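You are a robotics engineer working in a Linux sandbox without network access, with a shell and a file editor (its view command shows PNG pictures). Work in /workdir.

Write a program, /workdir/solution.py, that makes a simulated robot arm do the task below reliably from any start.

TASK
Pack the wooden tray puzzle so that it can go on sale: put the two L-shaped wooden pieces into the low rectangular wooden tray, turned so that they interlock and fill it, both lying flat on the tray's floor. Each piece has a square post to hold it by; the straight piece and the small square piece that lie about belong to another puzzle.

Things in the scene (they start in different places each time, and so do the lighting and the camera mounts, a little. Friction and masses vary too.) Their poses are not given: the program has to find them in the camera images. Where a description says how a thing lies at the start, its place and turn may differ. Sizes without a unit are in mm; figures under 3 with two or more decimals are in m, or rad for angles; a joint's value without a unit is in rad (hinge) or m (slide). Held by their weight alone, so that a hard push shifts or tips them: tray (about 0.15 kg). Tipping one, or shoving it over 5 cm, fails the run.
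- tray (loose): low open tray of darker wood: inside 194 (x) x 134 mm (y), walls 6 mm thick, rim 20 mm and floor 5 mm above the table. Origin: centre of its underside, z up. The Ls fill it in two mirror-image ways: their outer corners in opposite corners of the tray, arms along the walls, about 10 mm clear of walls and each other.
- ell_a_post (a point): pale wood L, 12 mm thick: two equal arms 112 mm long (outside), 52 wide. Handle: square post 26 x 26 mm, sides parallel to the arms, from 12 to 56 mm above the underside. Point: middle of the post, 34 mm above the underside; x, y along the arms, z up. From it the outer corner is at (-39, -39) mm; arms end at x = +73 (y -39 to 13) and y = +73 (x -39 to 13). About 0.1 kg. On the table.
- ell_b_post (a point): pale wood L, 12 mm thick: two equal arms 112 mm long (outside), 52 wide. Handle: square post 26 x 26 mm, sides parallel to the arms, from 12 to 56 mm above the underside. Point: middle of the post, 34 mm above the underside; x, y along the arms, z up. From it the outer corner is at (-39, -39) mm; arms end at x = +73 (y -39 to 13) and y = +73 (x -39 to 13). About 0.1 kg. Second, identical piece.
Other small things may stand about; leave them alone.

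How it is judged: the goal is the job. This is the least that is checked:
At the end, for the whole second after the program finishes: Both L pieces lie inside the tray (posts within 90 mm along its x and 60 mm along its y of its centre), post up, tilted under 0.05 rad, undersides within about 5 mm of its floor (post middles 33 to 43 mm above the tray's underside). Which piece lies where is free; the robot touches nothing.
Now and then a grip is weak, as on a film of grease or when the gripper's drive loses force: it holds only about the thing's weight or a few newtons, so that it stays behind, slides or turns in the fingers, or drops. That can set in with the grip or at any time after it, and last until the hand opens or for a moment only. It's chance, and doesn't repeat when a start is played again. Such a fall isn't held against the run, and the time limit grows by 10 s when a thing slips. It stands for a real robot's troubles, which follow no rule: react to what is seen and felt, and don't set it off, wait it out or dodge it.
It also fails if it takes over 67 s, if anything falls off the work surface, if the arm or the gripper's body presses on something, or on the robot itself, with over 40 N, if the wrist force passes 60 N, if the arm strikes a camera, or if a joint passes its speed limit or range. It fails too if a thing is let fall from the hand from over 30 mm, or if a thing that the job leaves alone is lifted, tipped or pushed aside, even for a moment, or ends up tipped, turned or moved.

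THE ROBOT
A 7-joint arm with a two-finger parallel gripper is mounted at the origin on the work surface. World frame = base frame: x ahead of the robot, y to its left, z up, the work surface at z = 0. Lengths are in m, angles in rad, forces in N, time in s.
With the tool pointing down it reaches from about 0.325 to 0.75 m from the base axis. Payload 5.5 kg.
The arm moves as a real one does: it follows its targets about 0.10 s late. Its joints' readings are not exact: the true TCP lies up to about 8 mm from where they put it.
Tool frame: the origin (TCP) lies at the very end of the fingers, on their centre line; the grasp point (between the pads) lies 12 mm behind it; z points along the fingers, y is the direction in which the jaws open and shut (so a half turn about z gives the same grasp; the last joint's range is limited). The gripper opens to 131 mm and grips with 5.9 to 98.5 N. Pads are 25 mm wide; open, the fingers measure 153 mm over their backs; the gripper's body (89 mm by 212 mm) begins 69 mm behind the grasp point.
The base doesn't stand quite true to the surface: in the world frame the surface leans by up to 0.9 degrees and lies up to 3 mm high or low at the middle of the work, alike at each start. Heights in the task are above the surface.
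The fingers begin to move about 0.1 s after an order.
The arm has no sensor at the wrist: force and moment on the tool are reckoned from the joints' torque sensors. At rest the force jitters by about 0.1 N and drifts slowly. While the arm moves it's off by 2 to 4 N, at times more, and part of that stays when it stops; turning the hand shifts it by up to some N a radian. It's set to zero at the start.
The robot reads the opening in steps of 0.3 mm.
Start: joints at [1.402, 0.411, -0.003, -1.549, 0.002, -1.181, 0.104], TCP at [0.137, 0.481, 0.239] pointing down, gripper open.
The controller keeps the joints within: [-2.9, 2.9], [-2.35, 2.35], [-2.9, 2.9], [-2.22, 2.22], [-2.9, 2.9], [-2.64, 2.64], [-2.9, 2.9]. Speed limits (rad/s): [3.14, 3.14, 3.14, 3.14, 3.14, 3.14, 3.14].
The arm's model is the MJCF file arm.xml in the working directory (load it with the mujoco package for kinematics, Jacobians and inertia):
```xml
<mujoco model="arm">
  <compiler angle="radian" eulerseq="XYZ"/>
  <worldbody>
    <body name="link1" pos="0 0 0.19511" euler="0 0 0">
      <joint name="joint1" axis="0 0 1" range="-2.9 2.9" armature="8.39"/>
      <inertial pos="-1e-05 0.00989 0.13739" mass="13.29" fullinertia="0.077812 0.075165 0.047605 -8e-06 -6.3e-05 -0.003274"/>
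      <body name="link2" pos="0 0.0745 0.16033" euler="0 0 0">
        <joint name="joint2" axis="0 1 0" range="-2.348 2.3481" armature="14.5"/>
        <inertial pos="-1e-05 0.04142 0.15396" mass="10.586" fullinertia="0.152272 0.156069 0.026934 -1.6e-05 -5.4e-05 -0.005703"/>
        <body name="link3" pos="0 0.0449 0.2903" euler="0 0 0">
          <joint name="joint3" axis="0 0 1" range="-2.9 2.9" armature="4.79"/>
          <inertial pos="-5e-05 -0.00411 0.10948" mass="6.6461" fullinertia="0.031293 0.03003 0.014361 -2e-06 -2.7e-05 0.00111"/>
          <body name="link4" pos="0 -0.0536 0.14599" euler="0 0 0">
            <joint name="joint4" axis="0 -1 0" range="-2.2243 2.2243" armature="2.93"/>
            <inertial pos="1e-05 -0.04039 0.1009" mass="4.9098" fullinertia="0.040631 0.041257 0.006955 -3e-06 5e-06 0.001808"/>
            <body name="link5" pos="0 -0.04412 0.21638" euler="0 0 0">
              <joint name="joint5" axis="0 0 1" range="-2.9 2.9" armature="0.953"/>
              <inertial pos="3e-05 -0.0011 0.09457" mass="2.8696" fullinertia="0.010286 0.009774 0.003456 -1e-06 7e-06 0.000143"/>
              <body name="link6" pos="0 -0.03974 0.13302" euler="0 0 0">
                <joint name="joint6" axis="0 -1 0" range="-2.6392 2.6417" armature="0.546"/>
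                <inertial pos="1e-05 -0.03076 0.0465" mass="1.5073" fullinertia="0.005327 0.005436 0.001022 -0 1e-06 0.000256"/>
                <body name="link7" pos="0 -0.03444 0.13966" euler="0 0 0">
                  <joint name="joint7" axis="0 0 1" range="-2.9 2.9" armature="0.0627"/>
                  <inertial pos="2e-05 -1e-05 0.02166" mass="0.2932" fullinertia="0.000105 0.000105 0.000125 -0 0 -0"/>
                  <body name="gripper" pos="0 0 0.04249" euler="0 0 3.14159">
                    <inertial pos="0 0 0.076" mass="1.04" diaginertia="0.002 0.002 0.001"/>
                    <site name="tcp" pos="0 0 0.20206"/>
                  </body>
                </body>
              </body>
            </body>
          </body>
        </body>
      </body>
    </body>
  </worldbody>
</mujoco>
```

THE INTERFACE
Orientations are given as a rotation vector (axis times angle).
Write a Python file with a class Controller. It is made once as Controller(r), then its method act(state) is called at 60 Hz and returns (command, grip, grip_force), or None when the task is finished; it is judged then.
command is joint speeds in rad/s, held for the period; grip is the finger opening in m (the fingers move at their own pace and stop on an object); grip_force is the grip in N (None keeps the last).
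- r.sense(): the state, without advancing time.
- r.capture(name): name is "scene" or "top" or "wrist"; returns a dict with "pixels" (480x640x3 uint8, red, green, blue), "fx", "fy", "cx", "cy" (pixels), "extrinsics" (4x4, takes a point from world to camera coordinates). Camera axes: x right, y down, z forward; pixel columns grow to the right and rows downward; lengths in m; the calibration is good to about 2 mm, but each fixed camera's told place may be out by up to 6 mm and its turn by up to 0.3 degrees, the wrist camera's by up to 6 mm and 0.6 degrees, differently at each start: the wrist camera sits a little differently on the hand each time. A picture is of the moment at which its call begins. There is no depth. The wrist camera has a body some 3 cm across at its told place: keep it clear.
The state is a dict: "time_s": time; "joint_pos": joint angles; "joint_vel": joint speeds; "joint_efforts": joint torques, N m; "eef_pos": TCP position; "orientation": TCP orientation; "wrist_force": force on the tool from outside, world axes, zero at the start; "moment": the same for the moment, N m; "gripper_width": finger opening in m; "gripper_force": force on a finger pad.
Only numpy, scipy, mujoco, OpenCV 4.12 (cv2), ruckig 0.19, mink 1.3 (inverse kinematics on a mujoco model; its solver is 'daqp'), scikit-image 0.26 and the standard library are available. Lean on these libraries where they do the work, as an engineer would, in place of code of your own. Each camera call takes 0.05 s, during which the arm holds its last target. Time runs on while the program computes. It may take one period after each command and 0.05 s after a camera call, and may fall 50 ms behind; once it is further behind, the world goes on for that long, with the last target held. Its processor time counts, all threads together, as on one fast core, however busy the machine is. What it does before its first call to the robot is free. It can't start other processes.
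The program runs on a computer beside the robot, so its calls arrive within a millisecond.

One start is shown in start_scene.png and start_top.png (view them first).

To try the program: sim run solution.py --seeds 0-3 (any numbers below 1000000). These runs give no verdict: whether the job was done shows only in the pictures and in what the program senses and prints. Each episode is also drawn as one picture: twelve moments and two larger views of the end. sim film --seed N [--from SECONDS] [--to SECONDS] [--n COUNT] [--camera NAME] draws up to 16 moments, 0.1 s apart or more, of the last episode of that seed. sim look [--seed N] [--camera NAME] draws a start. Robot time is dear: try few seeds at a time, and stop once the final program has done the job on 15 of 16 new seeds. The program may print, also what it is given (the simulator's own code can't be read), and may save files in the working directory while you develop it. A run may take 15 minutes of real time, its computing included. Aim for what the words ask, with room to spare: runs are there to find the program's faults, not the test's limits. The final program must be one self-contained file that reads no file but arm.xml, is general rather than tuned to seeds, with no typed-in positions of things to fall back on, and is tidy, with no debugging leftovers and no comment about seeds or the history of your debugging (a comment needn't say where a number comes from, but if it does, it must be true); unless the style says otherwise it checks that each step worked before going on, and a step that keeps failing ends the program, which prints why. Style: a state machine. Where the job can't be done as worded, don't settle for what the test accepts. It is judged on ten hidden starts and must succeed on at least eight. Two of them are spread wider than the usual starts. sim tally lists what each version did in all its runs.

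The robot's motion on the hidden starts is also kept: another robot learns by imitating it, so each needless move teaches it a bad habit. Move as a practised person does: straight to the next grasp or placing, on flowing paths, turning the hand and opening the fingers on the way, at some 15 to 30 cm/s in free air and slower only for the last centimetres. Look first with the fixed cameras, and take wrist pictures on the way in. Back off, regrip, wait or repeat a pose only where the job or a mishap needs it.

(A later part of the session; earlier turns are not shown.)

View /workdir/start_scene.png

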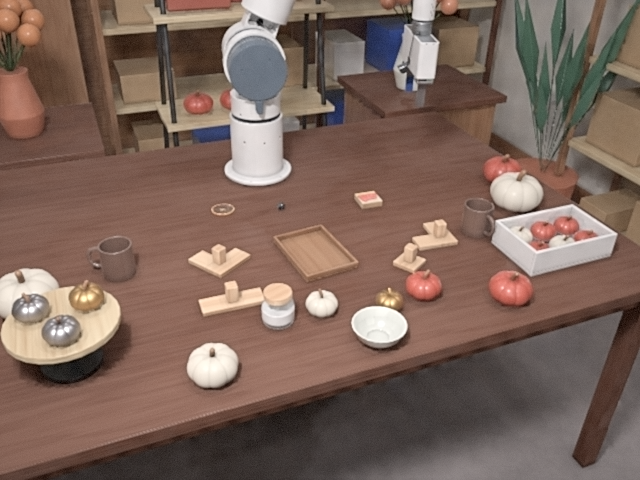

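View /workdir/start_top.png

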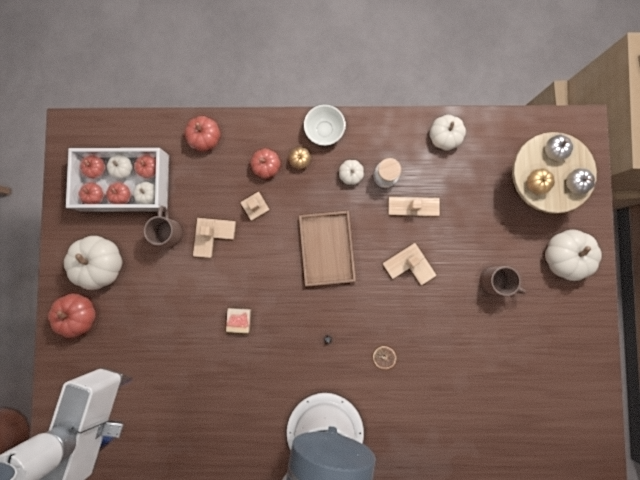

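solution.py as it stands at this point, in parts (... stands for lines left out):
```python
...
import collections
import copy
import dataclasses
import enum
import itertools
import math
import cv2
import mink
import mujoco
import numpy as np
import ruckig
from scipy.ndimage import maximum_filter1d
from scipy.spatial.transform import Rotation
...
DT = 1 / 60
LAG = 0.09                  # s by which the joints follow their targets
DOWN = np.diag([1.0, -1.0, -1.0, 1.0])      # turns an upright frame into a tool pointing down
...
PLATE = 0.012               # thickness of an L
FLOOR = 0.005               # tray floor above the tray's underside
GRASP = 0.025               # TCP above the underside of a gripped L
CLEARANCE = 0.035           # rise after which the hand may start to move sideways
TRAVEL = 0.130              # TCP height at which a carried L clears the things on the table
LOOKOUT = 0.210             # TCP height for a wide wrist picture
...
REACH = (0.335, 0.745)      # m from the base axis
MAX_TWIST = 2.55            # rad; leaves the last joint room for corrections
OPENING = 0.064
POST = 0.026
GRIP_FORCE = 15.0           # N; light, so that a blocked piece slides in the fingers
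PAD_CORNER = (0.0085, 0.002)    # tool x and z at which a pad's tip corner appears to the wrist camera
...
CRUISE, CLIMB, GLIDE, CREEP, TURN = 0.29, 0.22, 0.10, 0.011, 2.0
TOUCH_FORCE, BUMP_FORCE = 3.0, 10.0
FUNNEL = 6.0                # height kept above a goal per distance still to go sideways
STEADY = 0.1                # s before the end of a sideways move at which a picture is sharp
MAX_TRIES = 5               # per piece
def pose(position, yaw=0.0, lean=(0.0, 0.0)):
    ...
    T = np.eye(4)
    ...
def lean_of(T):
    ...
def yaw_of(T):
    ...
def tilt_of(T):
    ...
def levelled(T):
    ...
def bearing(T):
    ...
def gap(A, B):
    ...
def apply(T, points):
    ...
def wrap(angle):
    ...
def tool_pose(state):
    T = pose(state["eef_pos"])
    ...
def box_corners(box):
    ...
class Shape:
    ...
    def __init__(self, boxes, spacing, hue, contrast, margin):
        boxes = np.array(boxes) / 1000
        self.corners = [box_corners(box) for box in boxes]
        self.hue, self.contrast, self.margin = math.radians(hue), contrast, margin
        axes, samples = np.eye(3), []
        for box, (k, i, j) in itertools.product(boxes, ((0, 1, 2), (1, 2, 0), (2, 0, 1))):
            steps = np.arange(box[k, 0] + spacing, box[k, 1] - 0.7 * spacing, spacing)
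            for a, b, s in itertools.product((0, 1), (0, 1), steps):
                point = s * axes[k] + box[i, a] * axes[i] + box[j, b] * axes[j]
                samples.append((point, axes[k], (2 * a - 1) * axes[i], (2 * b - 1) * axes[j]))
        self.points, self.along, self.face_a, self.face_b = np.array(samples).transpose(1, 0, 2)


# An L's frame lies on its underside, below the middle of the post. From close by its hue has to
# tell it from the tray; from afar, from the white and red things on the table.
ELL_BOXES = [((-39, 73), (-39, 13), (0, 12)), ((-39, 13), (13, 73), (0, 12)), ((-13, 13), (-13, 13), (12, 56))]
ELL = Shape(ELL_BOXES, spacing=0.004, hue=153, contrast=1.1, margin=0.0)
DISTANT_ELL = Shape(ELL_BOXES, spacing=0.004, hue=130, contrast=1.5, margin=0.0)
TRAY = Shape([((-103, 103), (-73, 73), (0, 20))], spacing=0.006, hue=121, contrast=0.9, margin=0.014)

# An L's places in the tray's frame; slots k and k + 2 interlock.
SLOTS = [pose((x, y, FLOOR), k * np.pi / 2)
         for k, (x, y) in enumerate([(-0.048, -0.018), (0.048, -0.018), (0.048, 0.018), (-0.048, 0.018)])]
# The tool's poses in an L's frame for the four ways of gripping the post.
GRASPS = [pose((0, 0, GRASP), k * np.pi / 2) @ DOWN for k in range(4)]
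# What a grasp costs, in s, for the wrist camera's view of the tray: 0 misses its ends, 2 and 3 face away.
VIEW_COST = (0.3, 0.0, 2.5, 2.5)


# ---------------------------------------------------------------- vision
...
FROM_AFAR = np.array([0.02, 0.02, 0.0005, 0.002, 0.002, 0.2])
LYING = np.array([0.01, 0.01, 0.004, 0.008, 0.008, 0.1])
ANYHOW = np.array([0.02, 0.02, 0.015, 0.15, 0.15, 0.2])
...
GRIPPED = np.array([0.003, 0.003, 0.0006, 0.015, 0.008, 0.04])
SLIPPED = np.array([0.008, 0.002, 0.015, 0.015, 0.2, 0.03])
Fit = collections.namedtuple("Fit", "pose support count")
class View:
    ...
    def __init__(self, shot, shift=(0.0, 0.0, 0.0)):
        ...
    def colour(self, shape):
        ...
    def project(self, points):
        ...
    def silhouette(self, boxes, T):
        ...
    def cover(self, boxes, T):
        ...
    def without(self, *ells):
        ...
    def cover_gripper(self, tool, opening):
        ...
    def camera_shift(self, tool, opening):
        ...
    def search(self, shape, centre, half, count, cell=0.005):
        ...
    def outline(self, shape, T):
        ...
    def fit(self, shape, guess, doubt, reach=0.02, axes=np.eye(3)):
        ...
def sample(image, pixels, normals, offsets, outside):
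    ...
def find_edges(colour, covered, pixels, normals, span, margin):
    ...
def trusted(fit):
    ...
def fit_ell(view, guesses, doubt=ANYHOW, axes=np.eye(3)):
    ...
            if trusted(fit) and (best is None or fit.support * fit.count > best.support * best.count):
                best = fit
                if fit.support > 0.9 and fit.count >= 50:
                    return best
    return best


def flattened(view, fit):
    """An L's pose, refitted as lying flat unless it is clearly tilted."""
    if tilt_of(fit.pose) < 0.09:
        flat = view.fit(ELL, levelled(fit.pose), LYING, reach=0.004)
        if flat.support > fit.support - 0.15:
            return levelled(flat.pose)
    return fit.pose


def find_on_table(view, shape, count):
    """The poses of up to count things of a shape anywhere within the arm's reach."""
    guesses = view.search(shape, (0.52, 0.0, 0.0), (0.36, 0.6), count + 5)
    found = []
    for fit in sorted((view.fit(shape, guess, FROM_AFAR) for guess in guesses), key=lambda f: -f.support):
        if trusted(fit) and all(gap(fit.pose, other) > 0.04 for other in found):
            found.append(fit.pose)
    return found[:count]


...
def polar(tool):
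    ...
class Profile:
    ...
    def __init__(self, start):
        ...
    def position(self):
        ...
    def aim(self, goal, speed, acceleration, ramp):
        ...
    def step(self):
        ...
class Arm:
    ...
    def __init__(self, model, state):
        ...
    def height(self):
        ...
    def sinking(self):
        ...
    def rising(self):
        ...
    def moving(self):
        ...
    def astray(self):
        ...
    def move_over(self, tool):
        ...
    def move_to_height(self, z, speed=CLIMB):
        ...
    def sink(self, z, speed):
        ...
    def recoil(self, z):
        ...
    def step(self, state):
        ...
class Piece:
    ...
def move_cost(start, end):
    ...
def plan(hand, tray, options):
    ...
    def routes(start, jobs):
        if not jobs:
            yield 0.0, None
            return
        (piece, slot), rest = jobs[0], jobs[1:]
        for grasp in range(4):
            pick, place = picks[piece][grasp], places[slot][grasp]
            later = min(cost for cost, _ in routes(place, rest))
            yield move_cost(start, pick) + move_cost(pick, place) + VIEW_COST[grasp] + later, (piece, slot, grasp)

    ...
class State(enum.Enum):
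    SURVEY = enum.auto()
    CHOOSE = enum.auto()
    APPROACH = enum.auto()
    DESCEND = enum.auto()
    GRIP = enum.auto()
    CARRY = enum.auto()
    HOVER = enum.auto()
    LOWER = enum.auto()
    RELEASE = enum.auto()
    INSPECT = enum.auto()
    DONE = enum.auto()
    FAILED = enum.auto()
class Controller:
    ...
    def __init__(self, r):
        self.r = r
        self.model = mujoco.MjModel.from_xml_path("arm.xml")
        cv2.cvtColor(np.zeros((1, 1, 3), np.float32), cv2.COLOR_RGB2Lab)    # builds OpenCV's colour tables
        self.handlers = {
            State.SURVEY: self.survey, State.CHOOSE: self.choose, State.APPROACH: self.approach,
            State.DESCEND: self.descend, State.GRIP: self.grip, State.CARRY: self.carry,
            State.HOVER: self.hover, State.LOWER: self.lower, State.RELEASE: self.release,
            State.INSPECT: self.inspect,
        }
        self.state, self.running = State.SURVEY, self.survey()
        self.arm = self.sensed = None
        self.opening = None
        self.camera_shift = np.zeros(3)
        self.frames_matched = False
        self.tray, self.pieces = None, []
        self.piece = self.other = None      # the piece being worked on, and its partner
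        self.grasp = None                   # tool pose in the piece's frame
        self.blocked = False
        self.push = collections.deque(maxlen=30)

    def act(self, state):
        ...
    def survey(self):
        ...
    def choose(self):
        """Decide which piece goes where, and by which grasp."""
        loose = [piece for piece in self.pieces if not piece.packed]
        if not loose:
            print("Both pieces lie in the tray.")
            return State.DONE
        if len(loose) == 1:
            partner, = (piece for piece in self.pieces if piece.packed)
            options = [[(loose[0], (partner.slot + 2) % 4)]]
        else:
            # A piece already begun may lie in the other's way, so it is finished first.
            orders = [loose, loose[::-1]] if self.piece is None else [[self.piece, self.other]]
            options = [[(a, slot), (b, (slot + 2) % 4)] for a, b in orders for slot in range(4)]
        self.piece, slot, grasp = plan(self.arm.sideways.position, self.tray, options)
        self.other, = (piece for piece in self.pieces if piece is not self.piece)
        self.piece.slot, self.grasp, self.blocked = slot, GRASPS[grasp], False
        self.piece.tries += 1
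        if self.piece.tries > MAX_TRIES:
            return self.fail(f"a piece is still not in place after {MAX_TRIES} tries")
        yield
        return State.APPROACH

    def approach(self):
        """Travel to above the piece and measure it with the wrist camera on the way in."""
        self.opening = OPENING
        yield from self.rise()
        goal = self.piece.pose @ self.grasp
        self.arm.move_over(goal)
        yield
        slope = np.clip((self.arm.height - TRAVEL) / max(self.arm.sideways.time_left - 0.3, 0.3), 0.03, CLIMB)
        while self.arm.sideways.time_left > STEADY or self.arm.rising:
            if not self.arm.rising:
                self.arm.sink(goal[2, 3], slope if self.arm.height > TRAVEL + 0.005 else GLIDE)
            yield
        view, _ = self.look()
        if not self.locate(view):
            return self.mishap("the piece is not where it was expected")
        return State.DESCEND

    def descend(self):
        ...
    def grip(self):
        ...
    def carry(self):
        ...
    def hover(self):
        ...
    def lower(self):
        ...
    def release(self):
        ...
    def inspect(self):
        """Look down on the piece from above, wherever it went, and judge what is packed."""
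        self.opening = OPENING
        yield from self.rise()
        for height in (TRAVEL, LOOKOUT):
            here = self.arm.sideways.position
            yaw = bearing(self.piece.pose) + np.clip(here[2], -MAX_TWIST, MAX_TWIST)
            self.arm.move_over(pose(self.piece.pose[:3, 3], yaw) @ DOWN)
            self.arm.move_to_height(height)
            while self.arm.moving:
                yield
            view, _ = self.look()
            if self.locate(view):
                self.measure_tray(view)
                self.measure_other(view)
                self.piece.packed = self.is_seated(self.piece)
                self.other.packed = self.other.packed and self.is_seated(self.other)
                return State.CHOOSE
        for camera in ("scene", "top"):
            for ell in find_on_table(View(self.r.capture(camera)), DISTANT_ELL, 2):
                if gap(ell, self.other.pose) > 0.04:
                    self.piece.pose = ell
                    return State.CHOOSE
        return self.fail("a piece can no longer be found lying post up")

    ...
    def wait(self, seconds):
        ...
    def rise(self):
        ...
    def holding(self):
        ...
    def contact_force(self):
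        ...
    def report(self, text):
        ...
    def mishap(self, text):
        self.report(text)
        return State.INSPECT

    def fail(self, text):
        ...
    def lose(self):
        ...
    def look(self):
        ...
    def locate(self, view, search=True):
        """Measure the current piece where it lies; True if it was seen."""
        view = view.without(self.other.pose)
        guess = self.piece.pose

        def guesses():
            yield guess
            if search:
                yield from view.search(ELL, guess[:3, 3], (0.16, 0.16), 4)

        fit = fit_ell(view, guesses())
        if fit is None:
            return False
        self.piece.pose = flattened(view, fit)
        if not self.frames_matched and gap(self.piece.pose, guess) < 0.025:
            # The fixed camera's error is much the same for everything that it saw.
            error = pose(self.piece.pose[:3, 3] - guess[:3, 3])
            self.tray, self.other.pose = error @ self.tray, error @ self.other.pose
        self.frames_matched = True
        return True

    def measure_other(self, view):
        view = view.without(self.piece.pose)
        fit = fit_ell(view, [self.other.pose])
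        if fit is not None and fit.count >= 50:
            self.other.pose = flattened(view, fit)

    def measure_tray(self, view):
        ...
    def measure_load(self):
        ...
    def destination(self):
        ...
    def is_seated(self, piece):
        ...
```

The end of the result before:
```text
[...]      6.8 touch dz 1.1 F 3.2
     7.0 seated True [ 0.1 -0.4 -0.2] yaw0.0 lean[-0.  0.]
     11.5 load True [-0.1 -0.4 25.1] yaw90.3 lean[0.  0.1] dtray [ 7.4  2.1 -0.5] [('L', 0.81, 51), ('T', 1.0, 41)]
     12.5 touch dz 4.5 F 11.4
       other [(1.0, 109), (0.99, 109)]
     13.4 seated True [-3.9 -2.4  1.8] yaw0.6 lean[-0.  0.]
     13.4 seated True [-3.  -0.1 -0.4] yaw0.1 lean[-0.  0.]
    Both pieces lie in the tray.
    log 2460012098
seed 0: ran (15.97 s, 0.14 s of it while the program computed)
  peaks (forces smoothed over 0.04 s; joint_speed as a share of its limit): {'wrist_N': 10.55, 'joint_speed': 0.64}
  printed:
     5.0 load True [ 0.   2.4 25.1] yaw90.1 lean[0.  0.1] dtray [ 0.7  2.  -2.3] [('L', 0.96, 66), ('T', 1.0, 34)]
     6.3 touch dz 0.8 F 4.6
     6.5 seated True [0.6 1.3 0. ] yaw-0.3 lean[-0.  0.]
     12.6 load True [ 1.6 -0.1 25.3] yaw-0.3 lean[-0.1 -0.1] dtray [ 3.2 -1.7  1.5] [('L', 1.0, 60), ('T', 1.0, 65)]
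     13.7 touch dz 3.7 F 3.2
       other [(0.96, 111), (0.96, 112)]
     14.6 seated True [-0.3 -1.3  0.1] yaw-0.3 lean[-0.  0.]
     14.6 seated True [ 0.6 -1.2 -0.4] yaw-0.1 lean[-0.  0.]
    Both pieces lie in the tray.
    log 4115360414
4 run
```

```bash
cd /workdir; cat > v10.py <<'E'
from solution import *
import pickle,sys
np.set_printoptions(precision=1,suppress=True,linewidth=200)
o=[]
for h in sys.argv[1:]:
    D=pickle.load(open(f'data/r_{h}.pkl','rb')); print(h)
    for k,g,T,s,n in D['fits'][13:]: print(' ',k,(T[:3,3]*1e3),round(np.degrees(yaw_of(T)),1),np.degrees(lean_of(T)),round(s,2),n)
    for a,b in zip(D['ticks'],D['ticks'][1:]):
        if a[4]!=b[4] and b[4][6:] in('RELEASE','CARRY'): print('  ',b[4],b[0]['eef_pos']*1e3,b[2][:3,3]*1e3,np.degrees(lean_of(tool_pose(b[0])@DOWN)))
    for n,c,st,state in D['shots']:
        if n=='wrist' and state[6:] in('CARRY','INSPECT'): o.append(c['pixels'][:390,:,::-1])
cv2.imwrite('m.png',np.vstack([np.hstack(o[i:i+3]) for i in range(0,len(o),3)]))
E
python v10.py 4028576909 2460012098 4115360414
```

View /workdir/m.png

```text
4028576909
  L [640.6 160.9  -1.2] 136.5 [ 2.5 -0.1] 1.0 102
  L [640.2 160.9  -1.2] 136.4 [ 0.1 -0. ] 1.0 100
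  L [462.3  61.4 108.2] 75.5 [-0.1 -0.3] 0.93 69
  T [413.   84.5  -4.5] 160.4 [ 0.  -0.1] 1.0 54
  L [452.   50.7   0.1] 70.1 [ 0.5 -0.3] 0.92 67
  L [452.   50.6   0.2] 70.1 [ 0. -0.] 0.92 67
  T [412.2  84.7  -4.5] 160.9 [ 0. -0.] 1.0 45
  L [ 544.5 -194.4   -0.5] -56.2 [ 3.1 -5.9] 1.0 103
  L [380.  115.3 105.1] -107.9 [ 0.6 -0.4] 0.81 49
  T [412.3  84.9  -4.3] 160.6 [-0. -0.] 1.0 34
  L [378.3 115.1   1.1] -108.5 [-0.4 -0.9] 1.0 88
  L [378.3 115.1   1.1] -108.5 [-0. -0.] 0.99 89
  T [411.6  85.   -4. ] 160.9 [-0. -0.] 1.0 58
  L [449.5  51.8   0.9] 70.3 [ 0.1 -0.9] 1.0 73
  L [449.5  51.8   1. ] 70.1 [-0. -0.] 1.0 73
   State.CARRY [640.9 162.1  22.1] [640.2 160.9  23.8] [-0.   0.1]
   State.RELEASE [451.1  49.7  25. ] [451.5  50.7  24.7] [0.  0.1]
   State.CARRY [ 543.3 -195.9   24.1] [ 542.  -195.8   24.3] [ 3.1 -5.9]
   State.RELEASE [375.5 116.5  29.8] [374.5 116.9  28.4] [-0.1 -0.1]
2460012098
  L [525.6 375.5   0.5] -31.0 [-0.7  2.2] 0.99 100
  L [525.7 375.6   0.4] -30.9 [-0.  0.] 1.0 100
  L [436.6 -31.3 105.8] -18.4 [-0.2 -0.2] 1.0 66
  T [485.5 -32.1  -2.1] 161.7 [-0.  0.] 1.0 32
  L [434.3 -34.1   1.1] -18.3 [1.2 0.4] 1.0 65
  L [434.4 -34.1   1.3] -18.4 [0.1 0. ] 1.0 65
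  T [485.6 -31.8  -3.5] 161.5 [-0.  0.] 1.0 38
  L [ 382.6 -287.1    0.5] 100.7 [-0.7 -2. ] 0.46 99
  L [ 391.9 -285.5   -0.3] 100.6 [-1.9  0.2] 1.0 94
  L [ 391.9 -285.2   -0.5] 100.7 [-0.1 -0. ] 0.99 95
  L [534.1 -39.  106.2] 159.4 [-0.  -0.1] 0.81 51
  T [493.  -29.6  -4. ] 162.0 [ 0. -0.] 1.0 41
  L [547.9 -27.4   2.5] 162.1 [ 0.2 -0.6] 1.0 99
  L [547.8 -27.4   2.5] 162.2 [-0. -0.] 1.0 99
  T [492.2 -30.3  -4.3] 161.5 [ 0.1 -0. ] 1.0 74
  L [437.8 -31.   -0.5] -18.5 [ 0.9 -2. ] 1.0 109
  L [438.  -31.3   0.3] -18.4 [ 0.1 -0.1] 0.99 109
   State.CARRY [527.3 374.3  25.3] [525.7 375.6  25.4] [-0.2 -0.1]
   State.RELEASE [436.7 -35.8  29.4] [436.8 -35.6  29. ] [ 0.1 -0.1]
   State.CARRY [ 392.3 -285.7   23.8] [ 391.9 -285.2   24.5] [ 0.1 -0. ]
   State.RELEASE [545.7 -27.5  30.6] [544.4 -27.2  29. ] [-0.1 -0.1]
4115360414
  L [598.4 218.6  -1.8] -36.1 [1.9 0.9] 0.32 104
  L [590.1 224.7  -1. ] -35.5 [ 1.3 -0.2] 1.0 101
  L [590.2 224.7  -1. ] -35.5 [0. 0.] 1.0 101
  L [443.7 139.3 107.2] -105.4 [-0.1 -0.1] 0.96 66
  T [480.8 100.1  -3.3] 160.5 [0. 0.] 1.0 34
  L [442.1 130.9   1.6] -109.8 [0.2 0.1] 0.94 65
  L [442.2 130.9   1.4] -109.8 [ 0. -0.] 0.94 64
  T [480.4  98.9  -3.6] 160.5 [-0. -0.] 1.0 42
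  L [ 504.4 -366.3   -2.5] 65.8 [ 1.9 -1.4] 1.0 99
  L [ 504.4 -366.    -2.3] 65.7 [ 0. -0.] 1.0 97
  L [524.2  58.7 105.4] 71.2 [-0.1 -0.1] 1.0 60
  T [483.5  97.2  -2.1] 160.6 [0. 0.] 1.0 65
  L [524.   63.5   2.8] 70.4 [-0.1  0. ] 0.99 99
  L [524.   63.5   2.9] 70.4 [ 0. -0.] 0.99 99
  T [483.5  97.1  -2.2] 160.7 [ 0. -0.] 1.0 97
  L [442.9 129.9   2.4] -109.4 [-0.  -0.3] 0.96 111
  L [442.9 129.8   2.4] -109.5 [ 0. -0.] 0.96 112
   State.CARRY [590.7 226.1  23.7] [590.2 224.7  24. ] [-0. -0.]
   State.RELEASE [444.  130.   27.7] [443.9 132.2  26.9] [-0. -0.]
   State.CARRY [ 506.3 -366.    22.3] [ 504.4 -366.    22.7] [ 0.  -0.1]
   State.RELEASE [525.   64.4  31.9] [524.   65.3  30.4] [-0.  -0.2]
```

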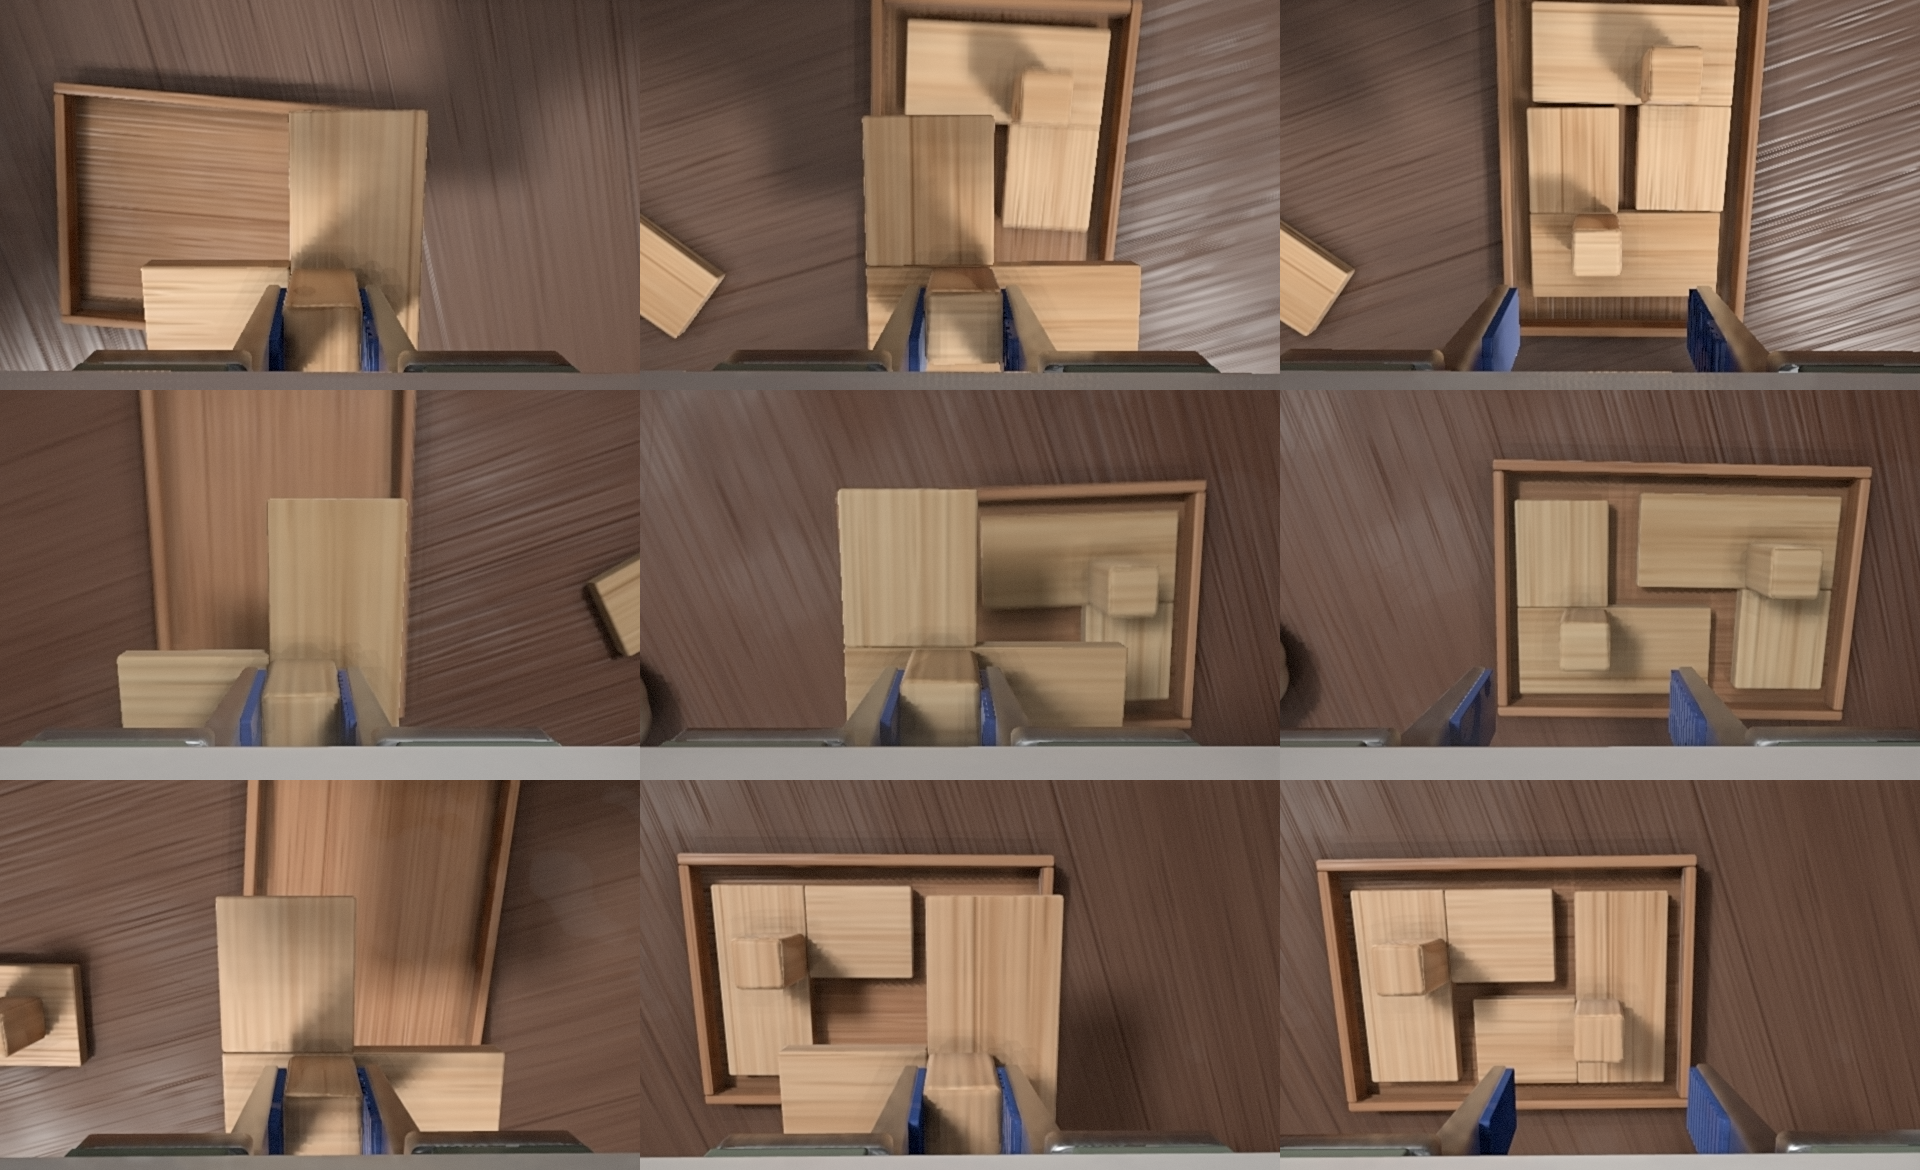

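```bash
cd /workdir; python - <<'E'
s=open('solution.py').read()
def rep(a,b):
    global s
    assert s.count(a)==1,(s.count(a),a)
    s=s.replace(a,b)
def between(a,b,new):
    global s
    i=s.index(a); j=s.index(b,i); s=s[:i]+new+s[j:]
between("# The tool's poses in an L's","\n\n# -----",'''# The tool's poses in an L's frame for gripping the post. The fourth way, with the wrist camera
# facing along the tray, is left out: both ends of the tray would be hidden from it.
GRASPS = [pose((0, 0, GRASP), k * np.pi / 2) @ DOWN for k in (1, 2, 3)]
''')
rep("for grasp in range(4):","for grasp in range(len(GRASPS)):")
rep(" + VIEW_COST[grasp]","")
between("def flattened","def find_on_table",'''def flattened(view, fit, floor):
    """An L's pose, refitted as lying flat unless that fits badly or the L is propped above floor.

    A silhouette shows height better than it shows a small tilt.
    """
    flat = view.fit(ELL, levelled(fit.pose), LYING, reach=0.004)
    propped = flat.pose[2, 3] > floor + 0.0035 and tilt_of(fit.pose) > 0.06
    return fit.pose if propped or flat.support < fit.support - 0.2 else levelled(flat.pose)


''')
rep("self.piece.pose = flattened(view, fit)","self.piece.pose = flattened(view, fit, self.tray[2, 3] + FLOOR)")
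rep("self.other.pose = flattened(view, fit)","self.other.pose = flattened(view, fit, self.tray[2, 3] + FLOOR)")
rep('''        yield from self.rise()
        for height in (TRAVEL, LOOKOUT):
            here = self.arm.sideways.position
            yaw = bearing(self.piece.pose) + np.clip(here[2], -MAX_TWIST, MAX_TWIST)
            self.arm.move_over(pose(self.piece.pose[:3, 3], yaw) @ DOWN)
''','''        yield from self.rise()
        # After trouble at the tray the partner may have been moved too, so take in the whole tray.
        spot = self.tray if self.troubled and gap(self.piece.pose, self.tray) < 0.09 else self.piece.pose
        twist = np.clip(self.arm.sideways.position[2], -MAX_TWIST, MAX_TWIST)
        for height in (TRAVEL, LOOKOUT):
            self.arm.move_over(pose(spot[:3, 3], bearing(spot) + twist) @ DOWN)
''')
s=s.replace("self.blocked","self.troubled")
rep("        self.troubled = False\n","        self.troubled = False               # whether something has gone wrong in this try\n")
rep('''        self.report(text)
        return State.INSPECT''','''        self.report(text)
        self.troubled = True
        return State.INSPECT''')
open('solution.py','w').write(s)
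E
cat solution.py hook.py > dev.py; sim run dev.py --seeds 11,15,16-21 | grep -v -e drawn -e printed
```

```text
seed 11: ran (15.59 s, 0.14 s of it while the program computed)
  peaks (forces smoothed over 0.04 s; joint_speed as a share of its limit): {'wrist_N': 16.08, 'joint_speed': 0.36}
    5.3 s, CARRY: the piece has shifted in the fingers
     5.3 load True [-0.  -3.2 28.8] yaw-89.3 lean[ 2.  -0.1] dtray [ 2.5 -1.6 -2.8] [('L', 0.71, 60), ('L', 0.9, 60), ('T', 0.86, 56)]
     6.9 touch dz -2.1 F 3.7
     7.0 seated True [-3.3  2.6 -2.9] yaw0.6 lean[-0.  0.]
     11.8 load True [-0.2  0.8 25.2] yaw89.9 lean[ 0.  -0.1] dtray [ 1.1  0.2 -1. ] [('L', 0.94, 47), ('T', 1.0, 83)]
     13.2 touch dz -0.6 F 4.5
       other [(1.0, 109), (1.0, 108)]
     14.2 seated True [ 1.3 -0.5 -1. ] yaw0.3 lean[-0.  0.]
     14.2 seated True [-3.2  1.4 -1.1] yaw0.7 lean[-0.  0.]
    Both pieces lie in the tray.
    log 4028576909
seed 15: ran (14.83 s, 0.15 s of it while the program computed)
  peaks (forces smoothed over 0.04 s; joint_speed as a share of its limit): {'wrist_N': 11.74, 'joint_speed': 0.35}
     5.5 load True [-0.2  1.4 25.2] yaw89.7 lean[0.1 0.2] dtray [ 1.4  4.2 -1.3] [('L', 0.85, 65), ('T', 1.0, 31)]
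     6.8 touch dz 0.8 F 6.5
     7.0 seated True [-0.4  0.3 -0.1] yaw-1.3 lean[-0.  0.]
     11.4 load True [-1.7  0.6 25. ] yaw179.9 lean[ 0. -0.] dtray [ 7.2  3.1 -0.6] [('L', 1.0, 34), ('T', 1.0, 54)]
     12.5 touch dz 3.7 F 3.7
       other [(0.96, 67), (0.93, 67)]
     13.4 seated True [ 1.7 -2.7  1. ] yaw-0.0 lean[-0.  0.]
     13.4 seated True [-1.  -2.3 -0.3] yaw-0.4 lean[-0.  0.]
    Both pieces lie in the tray.
    log 2460012098
seed 16: ran (16.12 s, 0.17 s of it while the program computed)
  peaks (forces smoothed over 0.04 s; joint_speed as a share of its limit): {'wrist_N': 8.75, 'joint_speed': 0.29}
     4.3 load True [ 0.5 -0.7 24.8] yaw90.2 lean[-0.   0.2] dtray [ 0.4  3.5 -0.1] [('L', 0.99, 68), ('T', 1.0, 32)]
     5.7 touch dz -0.2 F 5.7
     5.8 seated True [0.6 0.5 0.3] yaw-0.2 lean[-0.  0.]
     12.5 load True [-1.  -1.4 25.2] yaw-89.7 lean[-0.  -0.3] dtray [-0.   1.7  0.7] [('L', 1.0, 57), ('T', 1.0, 37)]
     13.8 touch dz 1.3 F 3.1
       other [(1.0, 19), (1.0, 18)]
     14.7 seated True [ 0.4 -2.1  0.4] yaw0.2 lean[-0.  0.]
     14.7 seated True [0.6 0.5 0.3] yaw-0.2 lean[-0.  0.]
    Both pieces lie in the tray.
    log 4159269079
seed 17: ran (13.97 s, 0.17 s of it while the program computed)
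  peaks (forces smoothed over 0.04 s; joint_speed as a share of its limit): {'wrist_N': 7.77, 'joint_speed': 0.6}
     4.8 load True [-0.7 -0.5 24.8] yaw-179.8 lean[-0.2 -0. ] dtray [ 1.   2.7 -0.9] [('L', 1.0, 52), ('T', 1.0, 34)]
     6.1 touch dz 0.9 F 4.6
     6.2 seated True [-0.6  1.   1. ] yaw-0.1 lean[-0.  0.]
     10.3 load True [-0.2  1.6 25.1] yaw90.3 lean[0. 0.] dtray [ 4.  -3.9  0.3] [('L', 1.0, 44), ('T', 1.0, 48)]
     11.6 touch dz 0.9 F 4.4
       other [(1.0, 105), (1.0, 105)]
     12.6 seated True [ 2.   0.4 -0.9] yaw0.0 lean[-0.  0.]
     12.6 seated True [-0.5  0.5  0.9] yaw-0.4 lean[-0.  0.]
    Both pieces lie in the tray.
    log 192259460
seed 18: ran (13.63 s, 0.13 s of it while the program computed)
  peaks (forces smoothed over 0.04 s; joint_speed as a share of its limit): {'wrist_N': 23.58, 'joint_speed': 0.28}
     4.9 load True [ 0.  -2.5 25.2] yaw-89.6 lean[-0.  -0.3] dtray [ 2.9  1.2 -1.2] [('L', 1.0, 59), ('T', 1.0, 60)]
     6.2 touch dz 1.5 F 3.7
     6.3 seated True [-1.8  1.4  0.7] yaw-0.4 lean[-0.  0.]
     10.4 load True [-1.4  2.6 25. ] yaw90.9 lean[-0. -0.] dtray [ 0.1 -0.8  0.3] [('L', 0.87, 44), ('T', 1.0, 62)]
     11.3 touch dz 6.5 F 10.8
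       other [(1.0, 96), (1.0, 96)]
     12.2 seated True [ 0.9  2.8 -0.6] yaw0.7 lean[-0.  0.]
     12.2 seated True [-2.5  1.8 -0.4] yaw-0.3 lean[-0.  0.]
    Both pieces lie in the tray.
    log 1334782111
seed 19: ran (18.42 s, 0.16 s of it while the program computed)
  peaks (forces smoothed over 0.04 s; joint_speed as a share of its limit): {'wrist_N': 13.57, 'joint_speed': 0.27}
    3.4 s, CARRY: the piece slipped out of the fingers
       other [(0.0, 0), (0.0, 0)]
     3.9 seated False [371.5 115.3  -4.6] yaw-3.8 lean[0. 0.]
     7.3 load True [-0.6 -1.3 24.9] yaw-89.9 lean[0.  0.1] dtray [-0.2  1.5  0.5] [('L', 1.0, 53), ('T', 1.0, 46)]
     8.8 touch dz -2.0 F 3.6
     9.0 seated True [-1.8 -0.  -0.4] yaw-0.0 lean[-0.  0.]
    14.6 s, CARRY: the piece has shifted in the fingers
     14.6 load True [ 0.4  3.2 32.1] yaw90.5 lean[1.8 0.1] dtray [-0.1 -0.4  0.6] [('L', 0.56, 64), ('L', 0.96, 64), ('T', 1.0, 33)]
     16.1 touch dz -1.5 F 3.4
       other [(1.0, 80), (0.96, 80)]
     17.0 seated True [-1.3  1.6 -0.6] yaw-0.2 lean[-0.  0.]
     17.0 seated True [-1.8 -1.4  0.7] yaw-0.2 lean[-0.  0.]
    Both pieces lie in the tray.
    log 3419977333
seed 20: ran (15.64 s, 0.16 s of it while the program computed)
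  peaks (forces smoothed over 0.04 s; joint_speed as a share of its limit): {'wrist_N': 11.81, 'joint_speed': 0.18}
     5.4 load True [ 0.3 -2.3 25. ] yaw-90.0 lean[-0.  -0.1] dtray [ 2.4  5.4 -0.6] [('L', 1.0, 53), ('T', 1.0, 35)]
     6.8 touch dz 0.6 F 4.1
     7.0 seated True [-1.   0.2  0.4] yaw-0.1 lean[-0.  0.]
     12.0 load True [ 0.2  0.3 25.2] yaw90.2 lean[ 0.  -0.2] dtray [ 0.  -0.3 -1. ] [('L', 1.0, 54), ('T', 1.0, 31)]
     13.3 touch dz 1.2 F 4.1
       other [(1.0, 80), (1.0, 80)]
     14.2 seated True [-0.   0.5  1. ] yaw0.3 lean[-0.  0.]
     14.2 seated True [-1.  -0.   0.5] yaw-0.2 lean[-0.  0.]
    Both pieces lie in the tray.
    log 636130398
seed 21: ran (14.81 s, 0.14 s of it while the program computed)
  peaks (forces smoothed over 0.04 s; joint_speed as a share of its limit): {'wrist_N': 9.06, 'joint_speed': 0.4}
     5.2 load True [-0.7 -2.5 25. ] yaw-90.2 lean[-0. -0.] dtray [ 3.2  1.8 -1.2] [('L', 1.0, 52), ('T', 1.0, 36)]
     6.5 touch dz 0.5 F 5.2
     6.7 seated True [-0.6 -1.3  0.3] yaw-0.1 lean[-0.  0.]
    11.0 s, CARRY: the piece has shifted in the fingers
     11.0 load True [ 0.6  4.6 32.8] yaw90.1 lean[8.8 0.1] dtray [-0.4 -1.2 -0.7] [('L', 0.48, 45), ('L', 1.0, 56), ('T', 1.0, 33)]
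     12.3 touch dz 1.8 F 3.2
       other [(1.0, 78), (1.0, 78)]
     13.4 seated True [0.  2.3 0.7] yaw-0.0 lean[-0.  0.]
     13.4 seated True [-0.5 -2.2  1.8] yaw-0.2 lean[-0.  0.]
    Both pieces lie in the tray.
    log 1716618712
8 run
```

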